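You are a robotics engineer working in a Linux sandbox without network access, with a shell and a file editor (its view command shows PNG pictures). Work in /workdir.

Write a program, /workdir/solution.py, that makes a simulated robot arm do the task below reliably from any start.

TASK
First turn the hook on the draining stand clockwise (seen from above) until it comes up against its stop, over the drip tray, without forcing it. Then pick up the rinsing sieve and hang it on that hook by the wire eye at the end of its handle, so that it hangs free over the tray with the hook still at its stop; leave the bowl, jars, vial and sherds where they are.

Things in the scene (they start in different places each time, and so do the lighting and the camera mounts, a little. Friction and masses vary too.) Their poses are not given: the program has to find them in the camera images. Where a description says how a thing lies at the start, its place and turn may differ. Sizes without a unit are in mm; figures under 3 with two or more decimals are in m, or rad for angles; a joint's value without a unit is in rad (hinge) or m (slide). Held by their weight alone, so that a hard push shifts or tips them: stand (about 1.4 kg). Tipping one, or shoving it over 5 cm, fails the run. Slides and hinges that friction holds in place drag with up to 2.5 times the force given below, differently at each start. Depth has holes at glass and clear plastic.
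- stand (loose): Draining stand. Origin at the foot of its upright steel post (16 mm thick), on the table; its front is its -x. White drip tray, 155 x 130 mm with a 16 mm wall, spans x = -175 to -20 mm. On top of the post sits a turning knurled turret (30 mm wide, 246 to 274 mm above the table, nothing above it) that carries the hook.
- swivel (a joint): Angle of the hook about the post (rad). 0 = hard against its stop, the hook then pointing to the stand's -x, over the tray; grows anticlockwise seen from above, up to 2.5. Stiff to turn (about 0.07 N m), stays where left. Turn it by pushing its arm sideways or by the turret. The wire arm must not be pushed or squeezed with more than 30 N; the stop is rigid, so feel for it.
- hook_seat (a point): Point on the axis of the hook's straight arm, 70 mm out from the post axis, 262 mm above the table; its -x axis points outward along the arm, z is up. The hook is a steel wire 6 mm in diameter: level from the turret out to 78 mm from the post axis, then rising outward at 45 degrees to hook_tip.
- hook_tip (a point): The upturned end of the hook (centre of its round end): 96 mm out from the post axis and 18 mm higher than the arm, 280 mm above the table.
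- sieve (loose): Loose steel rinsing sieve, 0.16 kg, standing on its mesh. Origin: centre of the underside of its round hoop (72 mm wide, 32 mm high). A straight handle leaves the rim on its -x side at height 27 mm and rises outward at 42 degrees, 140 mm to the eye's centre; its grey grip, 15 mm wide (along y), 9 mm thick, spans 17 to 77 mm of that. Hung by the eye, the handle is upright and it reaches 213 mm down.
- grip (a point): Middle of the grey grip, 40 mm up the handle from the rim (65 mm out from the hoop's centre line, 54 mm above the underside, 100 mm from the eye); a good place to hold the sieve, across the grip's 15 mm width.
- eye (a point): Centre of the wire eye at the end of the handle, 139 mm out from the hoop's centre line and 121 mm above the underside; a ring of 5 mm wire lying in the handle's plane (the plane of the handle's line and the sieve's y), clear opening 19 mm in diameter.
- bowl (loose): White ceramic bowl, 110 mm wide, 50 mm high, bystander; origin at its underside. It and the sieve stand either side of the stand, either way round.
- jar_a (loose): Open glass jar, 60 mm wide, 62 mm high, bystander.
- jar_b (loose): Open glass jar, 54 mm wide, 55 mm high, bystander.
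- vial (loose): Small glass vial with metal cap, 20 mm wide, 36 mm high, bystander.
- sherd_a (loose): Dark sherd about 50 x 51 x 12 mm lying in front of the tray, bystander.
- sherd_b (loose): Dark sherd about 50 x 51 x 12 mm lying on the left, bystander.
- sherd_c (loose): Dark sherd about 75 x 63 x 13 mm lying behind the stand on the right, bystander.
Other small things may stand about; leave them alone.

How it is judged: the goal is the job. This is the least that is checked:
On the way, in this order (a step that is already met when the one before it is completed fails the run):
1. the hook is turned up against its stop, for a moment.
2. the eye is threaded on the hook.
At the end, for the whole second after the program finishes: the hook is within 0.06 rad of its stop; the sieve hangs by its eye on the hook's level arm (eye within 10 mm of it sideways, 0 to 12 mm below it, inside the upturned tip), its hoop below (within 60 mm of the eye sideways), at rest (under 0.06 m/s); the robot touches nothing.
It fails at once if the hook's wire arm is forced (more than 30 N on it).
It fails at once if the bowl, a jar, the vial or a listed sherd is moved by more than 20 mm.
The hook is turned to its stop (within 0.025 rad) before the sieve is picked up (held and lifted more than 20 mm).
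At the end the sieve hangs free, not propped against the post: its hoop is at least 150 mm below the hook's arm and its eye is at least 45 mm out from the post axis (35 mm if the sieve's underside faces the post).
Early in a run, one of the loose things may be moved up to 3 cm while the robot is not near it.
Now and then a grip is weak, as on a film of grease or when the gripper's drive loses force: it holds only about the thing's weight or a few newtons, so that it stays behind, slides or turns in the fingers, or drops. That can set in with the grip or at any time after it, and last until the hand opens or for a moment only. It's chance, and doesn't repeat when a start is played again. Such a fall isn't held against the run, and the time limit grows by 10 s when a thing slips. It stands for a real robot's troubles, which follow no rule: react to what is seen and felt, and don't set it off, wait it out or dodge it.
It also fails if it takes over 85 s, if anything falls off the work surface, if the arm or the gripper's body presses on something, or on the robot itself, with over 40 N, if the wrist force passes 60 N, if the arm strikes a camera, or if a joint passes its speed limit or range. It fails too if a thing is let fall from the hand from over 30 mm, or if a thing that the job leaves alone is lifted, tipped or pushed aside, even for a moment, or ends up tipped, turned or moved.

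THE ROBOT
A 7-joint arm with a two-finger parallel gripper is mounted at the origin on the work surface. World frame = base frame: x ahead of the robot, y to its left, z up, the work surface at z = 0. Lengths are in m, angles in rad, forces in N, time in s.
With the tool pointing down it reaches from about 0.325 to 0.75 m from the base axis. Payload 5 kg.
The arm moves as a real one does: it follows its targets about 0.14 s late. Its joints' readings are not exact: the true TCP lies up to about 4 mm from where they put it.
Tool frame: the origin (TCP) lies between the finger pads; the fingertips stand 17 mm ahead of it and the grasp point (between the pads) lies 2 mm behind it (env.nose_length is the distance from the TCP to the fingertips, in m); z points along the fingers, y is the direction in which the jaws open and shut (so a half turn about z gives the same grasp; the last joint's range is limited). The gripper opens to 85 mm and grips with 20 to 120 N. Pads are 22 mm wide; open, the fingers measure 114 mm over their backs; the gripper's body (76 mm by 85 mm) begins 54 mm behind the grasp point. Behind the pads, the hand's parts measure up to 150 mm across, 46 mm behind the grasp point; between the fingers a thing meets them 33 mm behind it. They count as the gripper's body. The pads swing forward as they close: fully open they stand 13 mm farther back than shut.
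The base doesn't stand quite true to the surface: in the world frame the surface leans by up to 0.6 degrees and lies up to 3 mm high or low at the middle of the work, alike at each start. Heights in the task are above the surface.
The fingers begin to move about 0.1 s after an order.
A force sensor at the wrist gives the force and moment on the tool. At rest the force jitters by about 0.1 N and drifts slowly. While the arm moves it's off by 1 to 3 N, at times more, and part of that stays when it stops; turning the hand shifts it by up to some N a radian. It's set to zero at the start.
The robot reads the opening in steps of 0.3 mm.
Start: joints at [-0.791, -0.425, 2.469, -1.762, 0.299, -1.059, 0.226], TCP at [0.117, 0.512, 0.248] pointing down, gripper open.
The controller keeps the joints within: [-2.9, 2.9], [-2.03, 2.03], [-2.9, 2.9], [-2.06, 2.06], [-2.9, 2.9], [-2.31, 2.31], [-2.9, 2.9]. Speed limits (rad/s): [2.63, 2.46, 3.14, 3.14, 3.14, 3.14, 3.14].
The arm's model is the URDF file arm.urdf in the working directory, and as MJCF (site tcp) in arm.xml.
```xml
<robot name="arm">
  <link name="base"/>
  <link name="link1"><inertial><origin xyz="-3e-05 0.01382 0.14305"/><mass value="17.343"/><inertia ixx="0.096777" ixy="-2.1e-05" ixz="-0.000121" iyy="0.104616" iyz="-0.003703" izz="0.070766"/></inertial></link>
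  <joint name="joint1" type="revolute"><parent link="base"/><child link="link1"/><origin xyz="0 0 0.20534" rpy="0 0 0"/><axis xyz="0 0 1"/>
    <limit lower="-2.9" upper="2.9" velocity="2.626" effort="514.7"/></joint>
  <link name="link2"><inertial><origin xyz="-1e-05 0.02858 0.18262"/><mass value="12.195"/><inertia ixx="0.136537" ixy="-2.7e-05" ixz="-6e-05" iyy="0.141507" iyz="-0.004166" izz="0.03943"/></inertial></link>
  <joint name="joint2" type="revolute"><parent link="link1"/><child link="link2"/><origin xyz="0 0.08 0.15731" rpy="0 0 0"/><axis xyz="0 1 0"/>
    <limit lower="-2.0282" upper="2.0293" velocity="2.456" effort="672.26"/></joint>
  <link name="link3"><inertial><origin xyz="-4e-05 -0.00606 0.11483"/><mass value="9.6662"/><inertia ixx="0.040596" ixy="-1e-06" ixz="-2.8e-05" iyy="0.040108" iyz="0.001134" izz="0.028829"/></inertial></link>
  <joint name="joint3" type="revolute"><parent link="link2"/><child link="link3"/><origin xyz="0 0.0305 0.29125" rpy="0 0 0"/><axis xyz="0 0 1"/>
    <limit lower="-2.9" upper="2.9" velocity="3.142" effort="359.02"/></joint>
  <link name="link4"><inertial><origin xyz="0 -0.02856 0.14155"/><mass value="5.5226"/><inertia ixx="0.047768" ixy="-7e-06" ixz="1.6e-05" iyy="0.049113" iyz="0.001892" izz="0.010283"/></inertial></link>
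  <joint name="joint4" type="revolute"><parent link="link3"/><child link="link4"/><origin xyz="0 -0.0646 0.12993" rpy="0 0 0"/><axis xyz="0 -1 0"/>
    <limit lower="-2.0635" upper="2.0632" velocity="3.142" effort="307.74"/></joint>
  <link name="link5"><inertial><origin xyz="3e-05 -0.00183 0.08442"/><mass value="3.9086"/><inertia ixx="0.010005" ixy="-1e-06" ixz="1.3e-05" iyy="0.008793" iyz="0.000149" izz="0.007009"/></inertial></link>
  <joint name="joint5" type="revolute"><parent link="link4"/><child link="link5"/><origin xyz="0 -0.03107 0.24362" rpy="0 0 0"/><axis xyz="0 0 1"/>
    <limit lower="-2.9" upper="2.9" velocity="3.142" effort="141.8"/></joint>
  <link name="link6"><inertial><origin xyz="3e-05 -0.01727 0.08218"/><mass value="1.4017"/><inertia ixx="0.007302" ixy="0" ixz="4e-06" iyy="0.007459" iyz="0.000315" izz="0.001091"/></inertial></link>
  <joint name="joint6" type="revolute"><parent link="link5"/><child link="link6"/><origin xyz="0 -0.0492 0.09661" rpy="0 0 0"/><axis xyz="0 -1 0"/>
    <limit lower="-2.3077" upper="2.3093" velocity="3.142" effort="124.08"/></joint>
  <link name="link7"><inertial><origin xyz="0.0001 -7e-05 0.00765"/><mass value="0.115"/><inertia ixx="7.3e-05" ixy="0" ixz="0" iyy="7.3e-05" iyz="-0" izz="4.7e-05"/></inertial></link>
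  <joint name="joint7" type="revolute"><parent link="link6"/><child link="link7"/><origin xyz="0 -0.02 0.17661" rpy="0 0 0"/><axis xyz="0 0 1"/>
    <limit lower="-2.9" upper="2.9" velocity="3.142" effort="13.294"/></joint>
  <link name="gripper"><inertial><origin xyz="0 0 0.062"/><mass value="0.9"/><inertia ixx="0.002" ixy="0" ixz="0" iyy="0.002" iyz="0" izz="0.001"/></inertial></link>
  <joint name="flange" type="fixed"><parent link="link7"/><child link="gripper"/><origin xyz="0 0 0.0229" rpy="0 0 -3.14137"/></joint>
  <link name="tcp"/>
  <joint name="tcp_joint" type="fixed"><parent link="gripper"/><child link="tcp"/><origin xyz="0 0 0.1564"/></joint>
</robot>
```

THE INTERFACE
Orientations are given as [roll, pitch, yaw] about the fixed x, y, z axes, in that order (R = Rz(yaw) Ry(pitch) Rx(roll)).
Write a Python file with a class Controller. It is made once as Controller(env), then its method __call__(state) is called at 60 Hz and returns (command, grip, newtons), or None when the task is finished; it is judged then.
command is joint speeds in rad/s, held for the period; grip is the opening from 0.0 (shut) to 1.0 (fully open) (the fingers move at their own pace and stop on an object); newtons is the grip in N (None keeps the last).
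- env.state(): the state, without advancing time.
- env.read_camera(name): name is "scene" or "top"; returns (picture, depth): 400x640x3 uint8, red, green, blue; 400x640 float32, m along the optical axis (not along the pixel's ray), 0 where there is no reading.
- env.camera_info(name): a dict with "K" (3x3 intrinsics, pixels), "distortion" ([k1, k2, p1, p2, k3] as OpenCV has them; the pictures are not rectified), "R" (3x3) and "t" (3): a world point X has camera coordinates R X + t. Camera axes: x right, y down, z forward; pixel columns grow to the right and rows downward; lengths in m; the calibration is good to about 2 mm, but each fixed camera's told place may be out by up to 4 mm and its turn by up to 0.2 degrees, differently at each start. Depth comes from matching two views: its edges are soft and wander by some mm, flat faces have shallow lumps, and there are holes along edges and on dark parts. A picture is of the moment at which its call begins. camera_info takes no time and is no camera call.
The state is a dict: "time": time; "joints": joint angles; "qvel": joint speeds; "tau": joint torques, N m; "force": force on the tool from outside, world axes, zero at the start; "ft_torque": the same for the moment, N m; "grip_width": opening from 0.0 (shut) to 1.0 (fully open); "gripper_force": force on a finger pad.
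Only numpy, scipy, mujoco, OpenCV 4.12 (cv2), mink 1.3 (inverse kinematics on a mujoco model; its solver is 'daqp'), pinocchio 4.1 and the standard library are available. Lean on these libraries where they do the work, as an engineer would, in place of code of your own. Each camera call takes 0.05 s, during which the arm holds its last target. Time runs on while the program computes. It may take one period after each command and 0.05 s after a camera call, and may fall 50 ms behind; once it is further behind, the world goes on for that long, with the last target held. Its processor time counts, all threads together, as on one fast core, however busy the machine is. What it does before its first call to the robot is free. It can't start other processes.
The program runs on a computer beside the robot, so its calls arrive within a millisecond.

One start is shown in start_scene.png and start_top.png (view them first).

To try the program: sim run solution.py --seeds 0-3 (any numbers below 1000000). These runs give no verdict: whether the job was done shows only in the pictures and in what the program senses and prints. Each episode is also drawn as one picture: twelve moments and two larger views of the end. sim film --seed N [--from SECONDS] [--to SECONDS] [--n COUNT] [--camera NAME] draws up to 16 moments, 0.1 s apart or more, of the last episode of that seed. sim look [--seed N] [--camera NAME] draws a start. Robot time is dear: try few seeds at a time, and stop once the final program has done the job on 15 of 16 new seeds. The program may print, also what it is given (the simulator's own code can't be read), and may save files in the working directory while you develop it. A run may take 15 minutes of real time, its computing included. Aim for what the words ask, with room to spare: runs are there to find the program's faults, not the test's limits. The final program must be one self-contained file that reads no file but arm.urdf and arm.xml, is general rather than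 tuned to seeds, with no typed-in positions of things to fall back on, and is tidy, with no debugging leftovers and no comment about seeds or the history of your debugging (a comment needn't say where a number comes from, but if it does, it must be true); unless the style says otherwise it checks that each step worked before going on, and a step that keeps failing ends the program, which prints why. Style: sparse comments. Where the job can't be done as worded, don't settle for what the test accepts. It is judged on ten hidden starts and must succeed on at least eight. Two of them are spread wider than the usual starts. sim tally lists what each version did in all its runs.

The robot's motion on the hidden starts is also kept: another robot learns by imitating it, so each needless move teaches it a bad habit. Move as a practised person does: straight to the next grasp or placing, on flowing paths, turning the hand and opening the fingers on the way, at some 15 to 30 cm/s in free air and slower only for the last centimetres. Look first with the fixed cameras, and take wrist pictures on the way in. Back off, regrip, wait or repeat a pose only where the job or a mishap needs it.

```bash
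cd /workdir; ls -la; cat arm.xml; sim --help; nproc
```

View /workdir/start_scene.png

View /workdir/start_top.png

```text
total 676
drwxr-xr-x  3 agent agent   4096 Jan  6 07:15 .
drwxr-xr-x 23 root  root    4096 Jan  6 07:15 ..
-rw-r--r--  1 agent agent   3500 Jan  1  1970 arm.urdf
-rw-r--r--  1 agent agent   2433 Jan  1  1970 arm.xml
drwxr-xr-x  2 agent agent   4096 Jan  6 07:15 pics
-rw-r--r--  1 agent agent 360479 Jan  1  1970 start_scene.png
-rw-r--r--  1 agent agent 306416 Jan  1  1970 start_top.png
<mujoco model="arm">
  <compiler angle="radian" eulerseq="XYZ"/>
  <worldbody>
    <body name="link1" pos="0 0 0.20534" euler="0 0 0">
      <joint name="joint1" axis="0 0 1" range="-2.9 2.9" armature="33.1"/>
      <inertial pos="-3e-05 0.01382 0.14305" mass="17.343" fullinertia="0.096777 0.104616 0.070766 -2.1e-05 -0.000121 -0.003703"/>
      <body name="link2" pos="0 0.08 0.15731" euler="0 0 0">
        <joint name="joint2" axis="0 1 0" range="-2.0282 2.0293" armature="62.4"/>
        <inertial pos="-1e-05 0.02858 0.18262" mass="12.195" fullinertia="0.136537 0.141507 0.03943 -2.7e-05 -6e-05 -0.004166"/>
        <body name="link3" pos="0 0.0305 0.29125" euler="0 0 0">
          <joint name="joint3" axis="0 0 1" range="-2.9 2.9" armature="11.3"/>
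          <inertial pos="-4e-05 -0.00606 0.11483" mass="9.6662" fullinertia="0.040596 0.040108 0.028829 -1e-06 -2.8e-05 0.001134"/>
          <body name="link4" pos="0 -0.0646 0.12993" euler="0 0 0">
            <joint name="joint4" axis="0 -1 0" range="-2.0635 2.0632" armature="5.47"/>
            <inertial pos="0 -0.02856 0.14155" mass="5.5226" fullinertia="0.047768 0.049113 0.010283 -7e-06 1.6e-05 0.001892"/>
            <body name="link5" pos="0 -0.03107 0.24362" euler="0 0 0">
              <joint name="joint5" axis="0 0 1" range="-2.9 2.9" armature="1.16"/>
              <inertial pos="3e-05 -0.00183 0.08442" mass="3.9086" fullinertia="0.010005 0.008793 0.007009 -1e-06 1.3e-05 0.000149"/>
              <body name="link6" pos="0 -0.0492 0.09661" euler="0 0 0">
                <joint name="joint6" axis="0 -1 0" range="-2.3077 2.3093" armature="1.11"/>
                <inertial pos="3e-05 -0.01727 0.08218" mass="1.4017" fullinertia="0.007302 0.007459 0.001091 0 4e-06 0.000315"/>
                <body name="link7" pos="0 -0.02 0.17661" euler="0 0 0">
                  <joint name="joint7" axis="0 0 1" range="-2.9 2.9" armature="0.0716"/>
                  <inertial pos="0.0001 -7e-05 0.00765" mass="0.115" fullinertia="7.3e-05 7.3e-05 4.7e-05 0 0 -0"/>
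                  <body name="gripper" pos="0 0 0.0229" euler="0 0 -3.14137">
                    <inertial pos="0 0 0.062" mass="0.9" diaginertia="0.002 0.002 0.001"/>
                    <site name="tcp" pos="0 0 0.1564"/>
                  </body>
                </body>
              </body>
            </body>
          </body>
        </body>
      </body>
    </body>
  </worldbody>
</mujoco>usage: sim [-h] {run,look,film,tally} ...

positional arguments:
  {run,look,film,tally}

options:
  -h, --help            show this help message and exit
4
```

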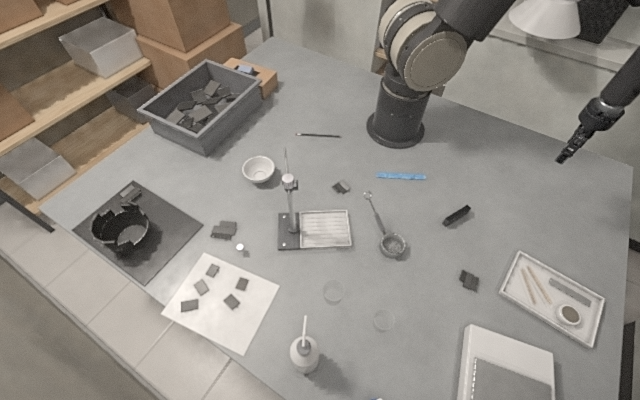

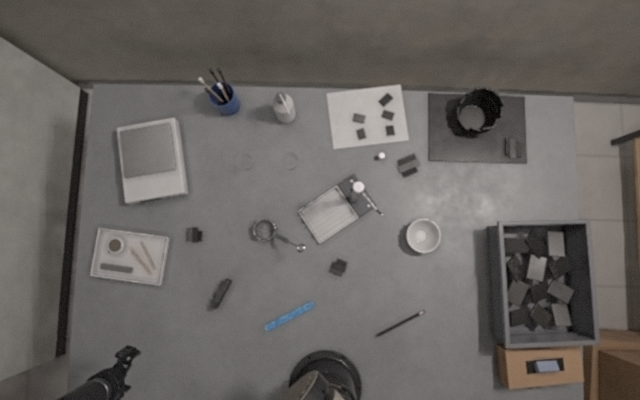

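```bash
cd /workdir; sim run --help; sim look --help; sim film --help; sim tally; ls pics
mkdir -p data
cat > grab.py <<'E'
import numpy as np, pickle, time, os
class Controller:
    def __init__(s, env):
        d={}
        for n in ("scene","top"):
            d[n]=dict(info=env.camera_info(n), frames=[env.read_camera(n) for _ in range(4)])
        d['state']=env.state()
        k=len(os.listdir('data'))
        print(k, d['state'], d['scene']['info'], d['top']['info'], [a for a in dir(env) if a[0]!='_'])
        pickle.dump(d,open(f'data/{time.time():.3f}.pkl','wb'))
    def __call__(s, st): return None
E
time sim run grab.py --seeds 0-0; ls data pics
```

```text
usage: sim run [-h] [--seeds SEEDS] [--film] program

positional arguments:
  program

options:
  -h, --help     show this help message and exit
  --seeds SEEDS
  --film
usage: sim look [-h] [--seed SEED] [--camera CAMERA]

options:
  -h, --help       show this help message and exit
  --seed SEED
  --camera CAMERA
usage: sim film [-h] [--seed SEED] [--from START] [--to STOP] [--n N]
                [--camera CAMERA]

options:
  -h, --help       show this help message and exit
  --seed SEED
  --from START
  --to STOP
  --n N
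  --camera CAMERA
no runs yet
seed 0: ran (1.7 s)
  peaks (forces smoothed over 0.04 s; joint_speed as a share of its limit): {'wrist_N': 0.04, 'joint_speed': 0.0}
  printed:
    0 {'time': 0.4, 'joints': array([-0.79139359, -0.42532927,  2.46954472, -1.76270821,  0.29894423,
           -1.05869121,  0.22580035]), 'qvel': array([ 0.00136404,  0.00014679, -0.00080853,  0.00038886,  0.00050502,
           -0.00051516, -0.0010688 ]), 'tau': array([ 1.05143656e-01,  5.52198424e+01, -1.54879688e+01,  2.34185370e+01,
           -1.43972830e+00, -9.49192615e-03, -1.79030302e-02]), 'force': array([0.08282377, 0.13271454, 0.07901914]), 'ft_torque': array([0.00012948, 0.00282639, 0.00950989]), 'gripper_force': 0.0, 'grip_width': 0.9996955503512881} {'K': array([[316.04874799,   0.        , 319.87864991],
           [  0.        , 316.04874799, 198.2340528 ],
           [  0.        ,   0.        ,   1.        ]]), 'distortion': array([-0.0079375,  0.       ,  0.       ,  0.       ,  0.       ]), 'R': array([[-0.50054342,  0.86566756,  0.0087158 ],
           [ 0.72050646,  0.42214789, -0.55014689],
           [-0.47992368, -0.26909261, -0.83502241]]), 't': array([ 0.26722089, -0.31584532,  1.28295262])} {'K': array([[393.53716406,   0.        , 327.13189632],
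           [  0.        , 393.53716406, 201.65506883],
           [  0.        ,   0.        ,   1.        ]]), 'distortion': array([-0.04188373,  0.        ,  0.        ,  0.        ,  0.        ]), 'R': array([[-0.00591651, -0.99997856, -0.00280761],
           [-0.99341236,  0.00619893, -0.11442667],
           [ 0.11444162,  0.00211211, -0.99342773]]), 't': array([0.00133181, 0.58727459, 1.24962343])} ['MotionError', 'camera_info', 'nose_length', 'read_camera', 'state']
1 run
data:
1799219758.872.pkl

pics:

real	0m4.849s
user	0m0.030s
sys	0m0.000s
```

```bash
cd /workdir; mv data/*.pkl s0.pkl; sed -i 's/        print(k.*//' grab.py; sim run grab.py --seeds 1-11 | grep seed; i=1; for f in $(ls data/*.pkl | sort); do mv $f data/s$i.p; i=$((i+1)); done; mv s0.pkl data/s0.p; ls data pics; sim look --seed 1; python3 -c "import matplotlib; print('mpl')"; python3 -c "import mujoco,mink,cv2;print(mujoco.__version__)"
```

```text
seed 1: ran (1.7 s)
seed 2: ran (1.7 s)
seed 3: ran (1.7 s)
seed 4: ran (1.7 s)
seed 5: ran (1.7 s)
seed 6: ran (1.7 s)
seed 7: ran (1.7 s)
seed 8: ran (1.7 s)
seed 9: ran (1.7 s)
seed 10: ran (1.7 s)
seed 11: ran (1.7 s)
data:
s0.p
s1.p
s10.p
s11.p
s2.p
s3.p
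s4.p
s5.p
s6.p
s7.p
s8.p
s9.p

pics:
picture: /workdir/pics/look_1.png
3.10.0
Traceback (most recent call last):
  File "<string>", line 1, in <module>
    import matplotlib; print('mpl')
    ^^^^^^^^^^^^^^^^^
ModuleNotFoundError: No module named 'matplotlib'
```

```bash
cd /workdir; cat > v.py <<'E'
import pickle,numpy as np,cv2
def load(i): return pickle.load(open(f'data/s{i}.p','rb'))
if __name__=='__main__':
  for n,(x0,x1,y0,y1) in (('top',(190,490,110,310)),('scene',(190,490,110,310))):
    ims=[cv2.resize(load(i)[n]['frames'][0][0][y0:y1,x0:x1,::-1],None,fx=2,fy=2,interpolation=cv2.INTER_CUBIC) for i in range(12)]
    cv2.imwrite(f'pics/all_{n}.png',np.vstack([np.hstack(ims[r*3:r*3+3]) for r in range(4)]))
E
python3 v.py
```

View /workdir/pics/all_top.png

View /workdir/pics/all_scene.png

View /workdir/pics/look_1.png

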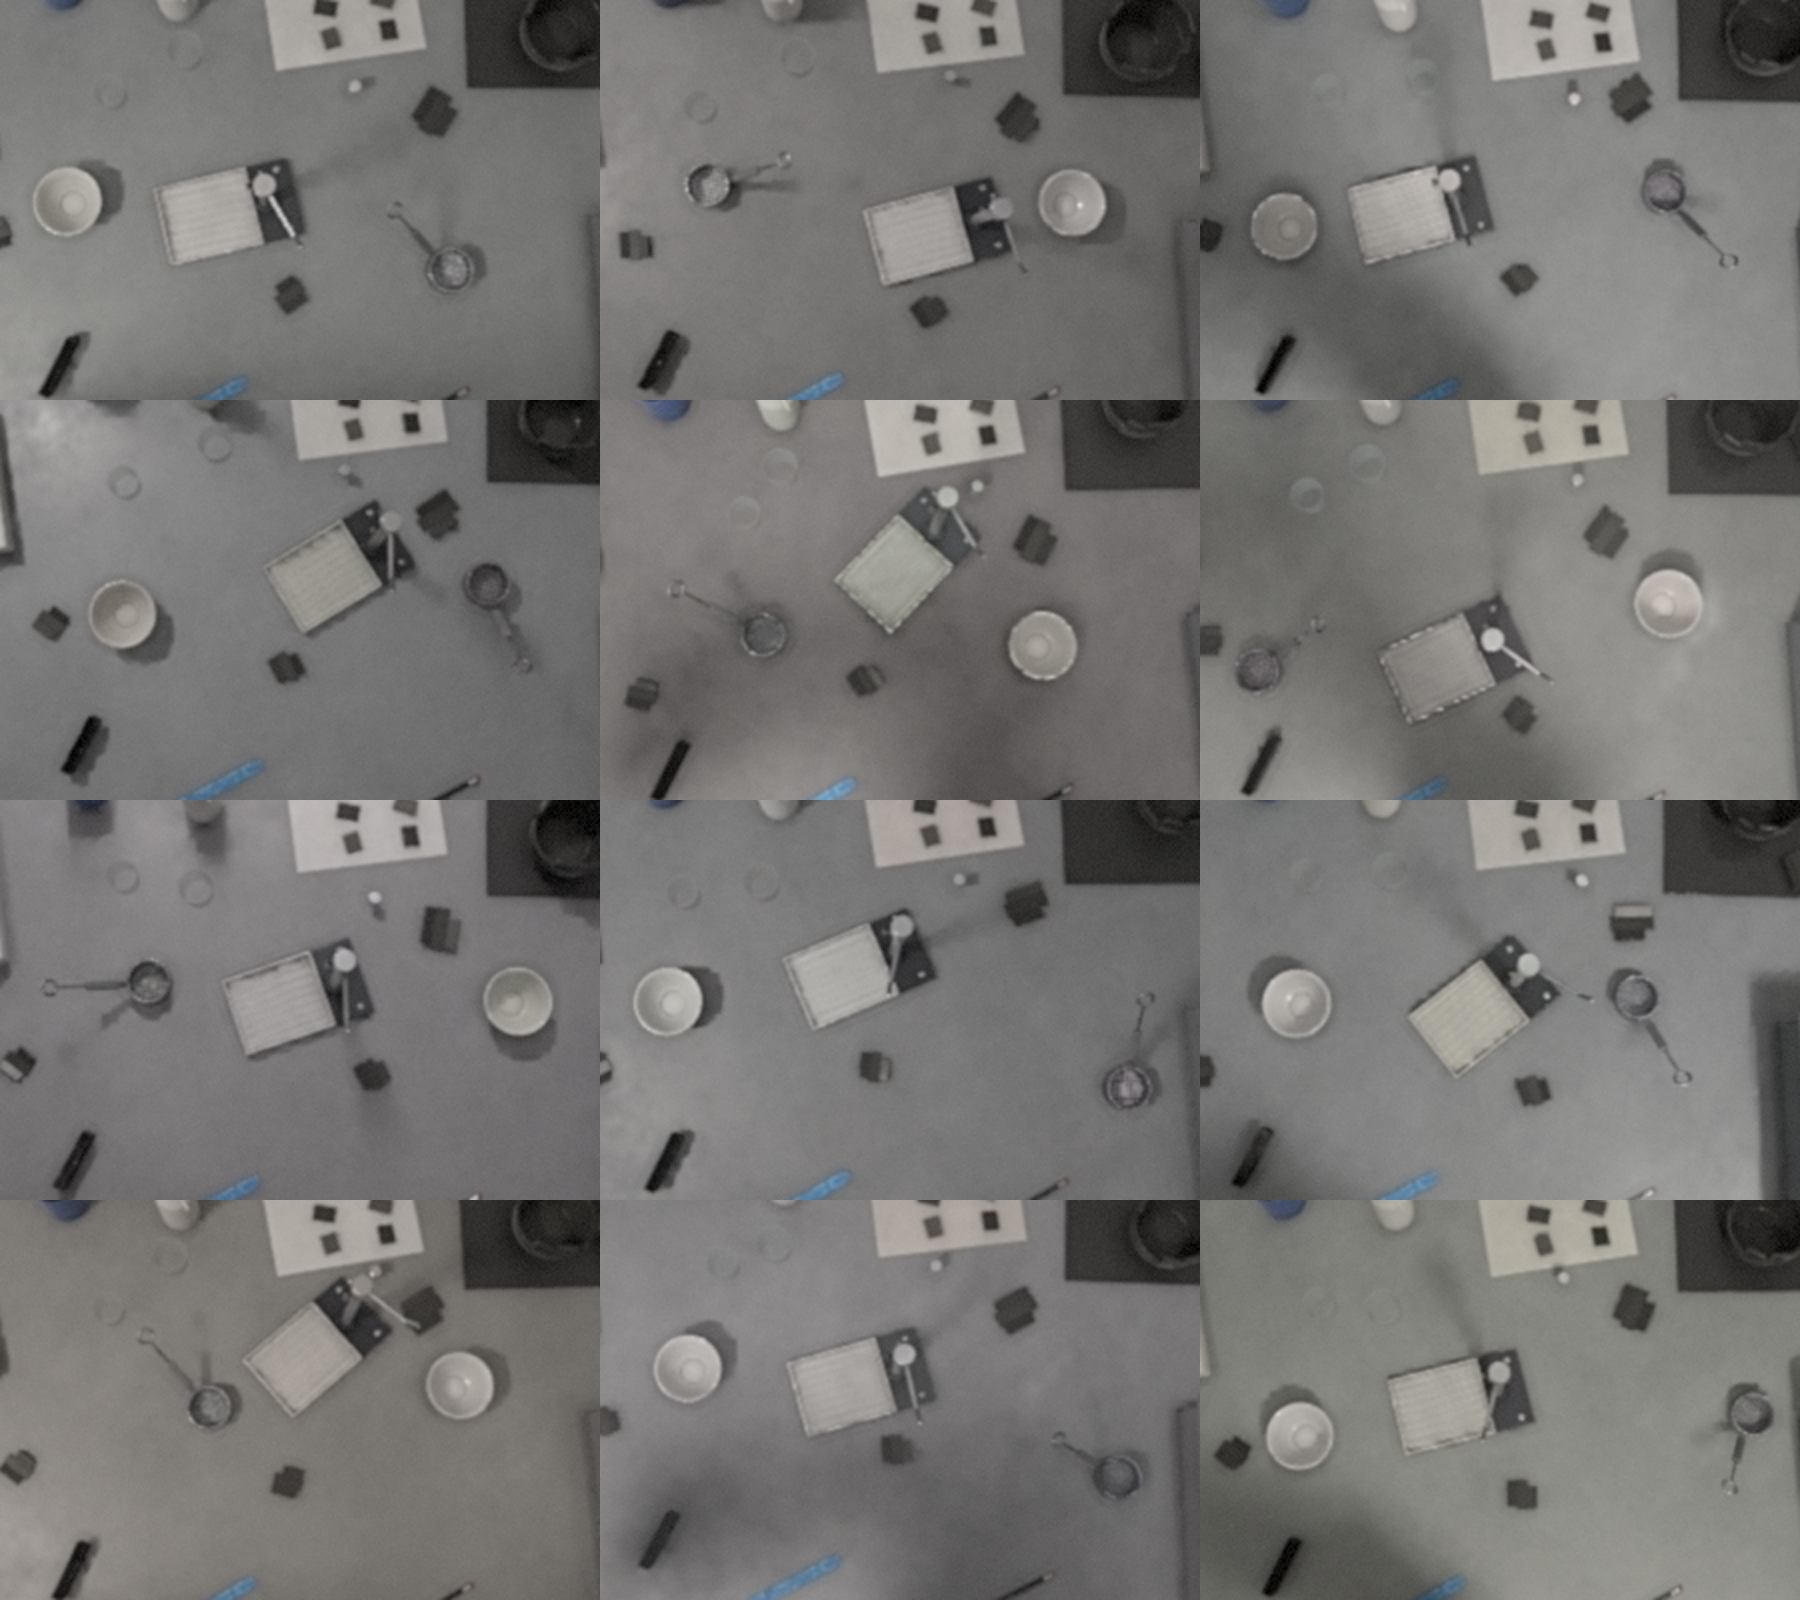

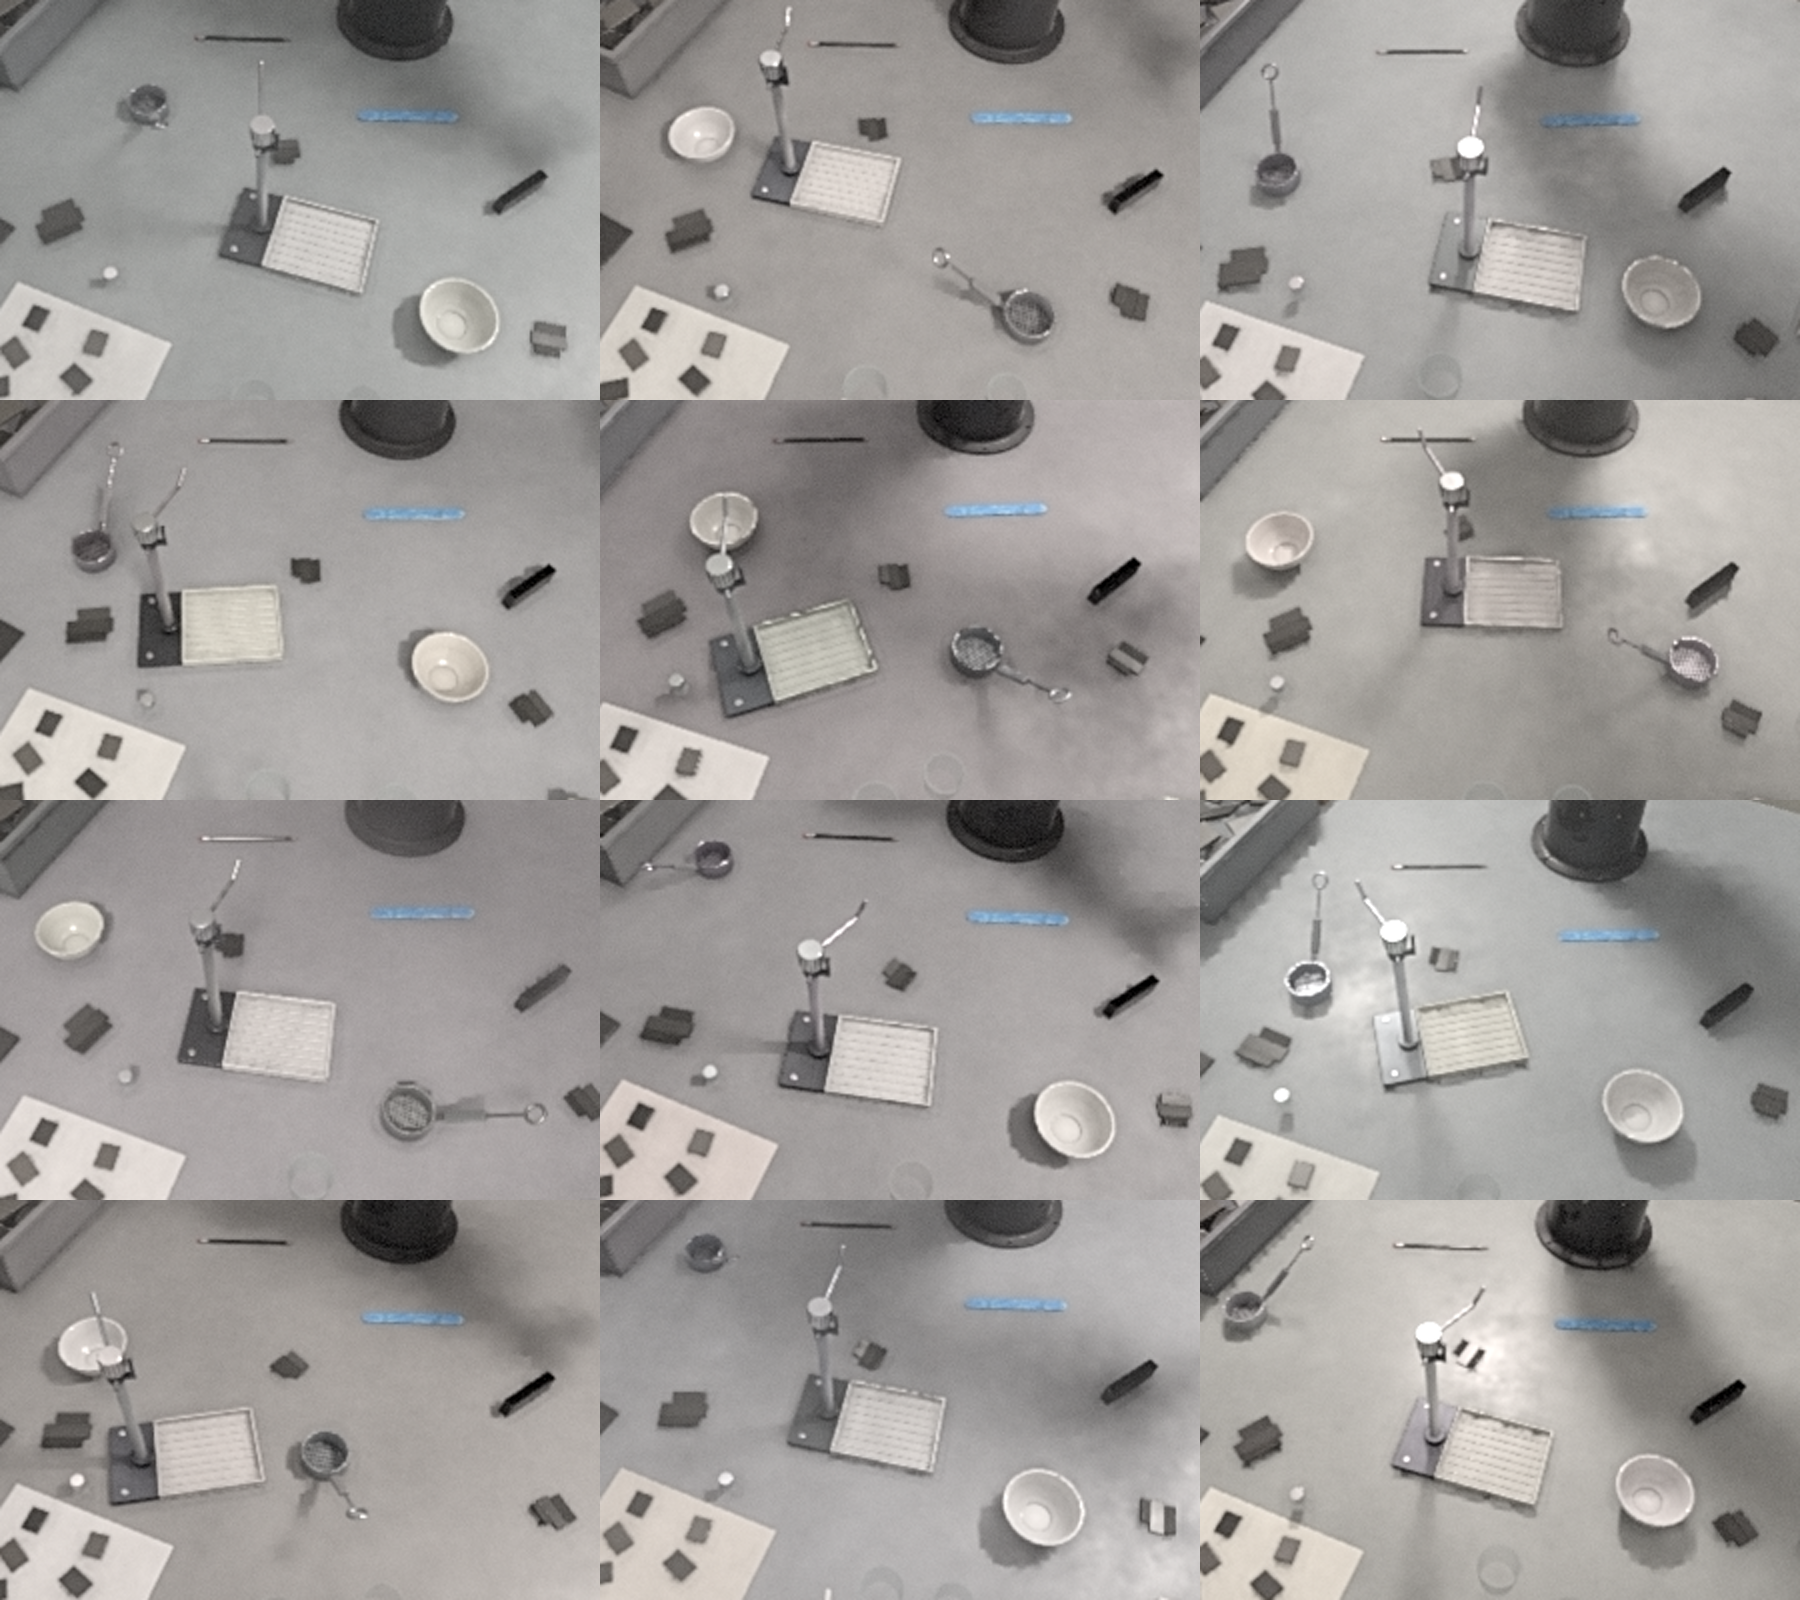

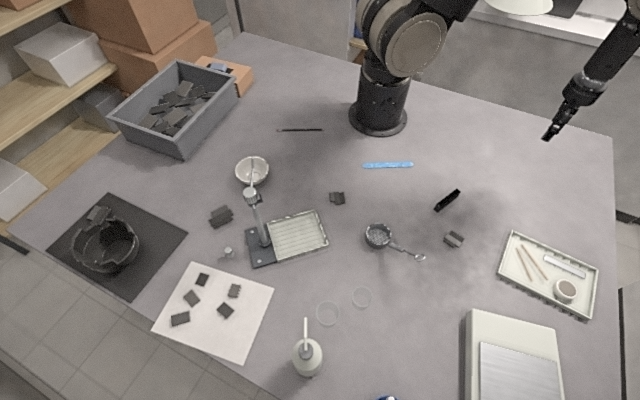

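```bash
cd /workdir; cat >> v.py <<'E'
def cloud(info,depth):
    h,w=depth.shape
    uv=np.stack(np.meshgrid(np.arange(w),np.arange(h)),-1).reshape(-1,1,2).astype(np.float32)
    n=cv2.undistortPoints(uv,info['K'],info['distortion']).reshape(h,w,2)
    P=np.dstack([n*depth[...,None],depth])
    return (P-info['t'])@info['R']
E
cat > v2.py <<'E'
from v import *
rows=[]
for i in (0,4,5,8):
    d=load(i); r=[]
    for n,(x0,x1,y0,y1) in (('top',(190,490,130,290)),('scene',(190,490,110,270))):
        rgb,dep=d[n]['frames'][0]
        z=cloud(d[n]['info'],dep)[...,2]
        c=cv2.applyColorMap((np.sqrt(np.clip((z+.01)/.3,0,1))*255).astype(np.uint8),cv2.COLORMAP_TURBO); c[dep==0]=0
        r.append(cv2.resize(c[y0:y1,x0:x1],None,fx=3,fy=3,interpolation=cv2.INTER_NEAREST))
        D=np.array([f[1] for f in d[n]['frames']]); ok=(D>0).all(0)
        print(i,n,'temporal',np.median(D.std(0)[ok]), 'img',np.array([f[0] for f in d[n]['frames']]).std(0).mean(), -d[n]['info']['R'].T@d[n]['info']['t'], d[n]['info']['K'][0], d[n]['info']['distortion'][0])
    rows.append(np.hstack(r))
cv2.imwrite('pics/d.png',np.vstack(rows))
E
python3 v2.py
```

View /workdir/pics/d.png

```text
0 top temporal 0.0030362345 img 1.3178752955554953 [ 0.44040478 -0.00494804  1.30861418] [393.53716406   0.         327.13189632] -0.041883729944826684
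0 scene temporal 0.0021323976 img 1.7194144564515814 [0.97704359 0.24724205 0.89520383] [316.04874799   0.         319.87864991] -0.00793750496336186
4 top temporal 0.0031498824 img 1.2435901703593244 [0.42531251 0.00475801 1.33126987] [393.53716406   0.         327.13189632] -0.041883729944826684
4 scene temporal 0.002037387 img 1.7408248108739857 [0.97906817 0.22542386 0.85864202] [316.04874799   0.         319.87864991] -0.00793750496336186
5 top temporal 0.0030125 img 1.228497316512801 [ 0.46229854 -0.00920549  1.32362512] [393.53716406   0.         327.13189632] -0.041883729944826684
5 scene temporal 0.0021294414 img 1.7633805753448744 [0.97825432 0.23979454 0.8879956 ] [316.04874799   0.         319.87864991] -0.00793750496336186
8 top temporal 0.0029930419 img 1.2864860135176526 [0.45628626 0.01485712 1.32560012] [393.53716406   0.         327.13189632] -0.041883729944826684
8 scene temporal 0.0021422193 img 1.6827313351822761 [1.00929972 0.24544961 0.85725826] [316.04874799   0.         319.87864991] -0.00793750496336186
```

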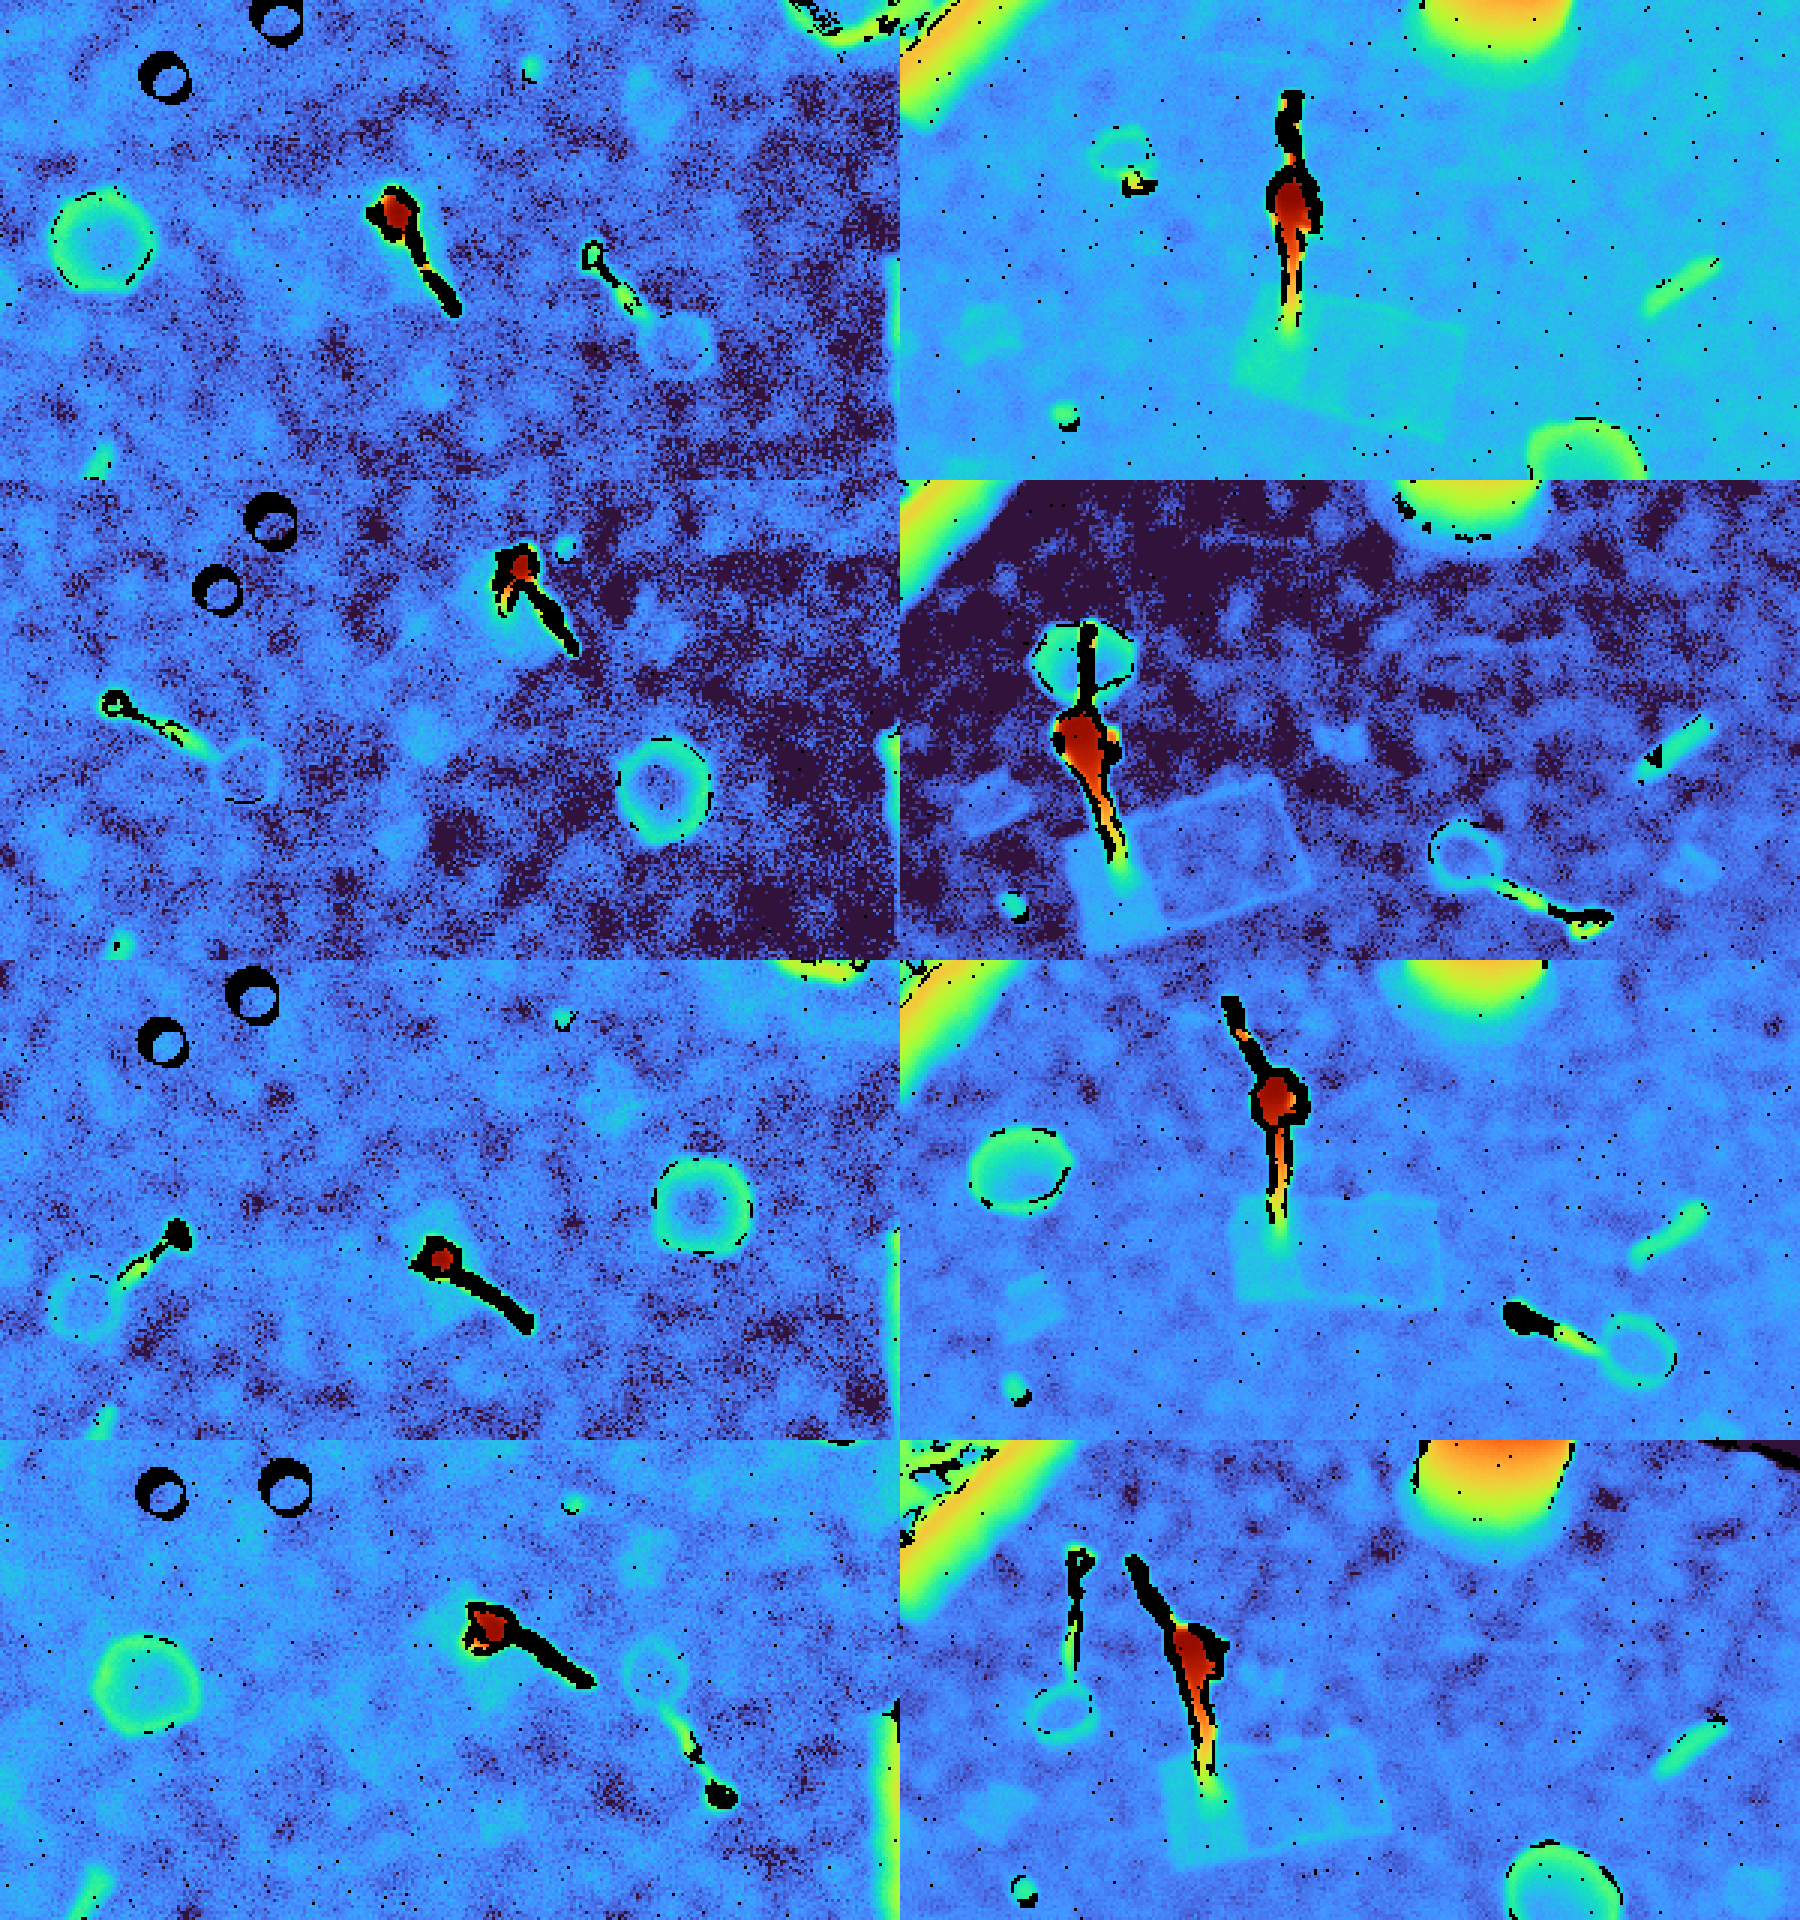

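```bash
cd /workdir; cat > v3.py <<'E'
from v import *
def crop(i,n,cx,cy,w=110,h=110,s=5):
    im=np.mean([f[0] for f in load(i)[n]['frames']],0).astype(np.uint8)
    return cv2.resize(im[cy-h//2:cy+h//2,cx-w//2:cx+w//2,::-1],None,fx=s,fy=s,interpolation=cv2.INTER_LANCZOS4)
a=np.hstack([crop(4,'scene',275,215),crop(8,'scene',310,200),crop(0,'scene',335,200)])
b=np.hstack([crop(4,'top',345,190),crop(8,'top',345,210),crop(0,'top',310,215)])
c=np.hstack([crop(4,'scene',395,245),crop(8,'scene',250,180),crop(5,'top',240,240)])
cv2.imwrite('pics/z.png',np.vstack([a,b,c]))
E
python3 v3.py; sim film --seed 1 --n 2; sim look --camera foo
```

View /workdir/pics/z.png

```text
picture: /workdir/pics/part_0_1.png
refused: cameras: scene, top
```

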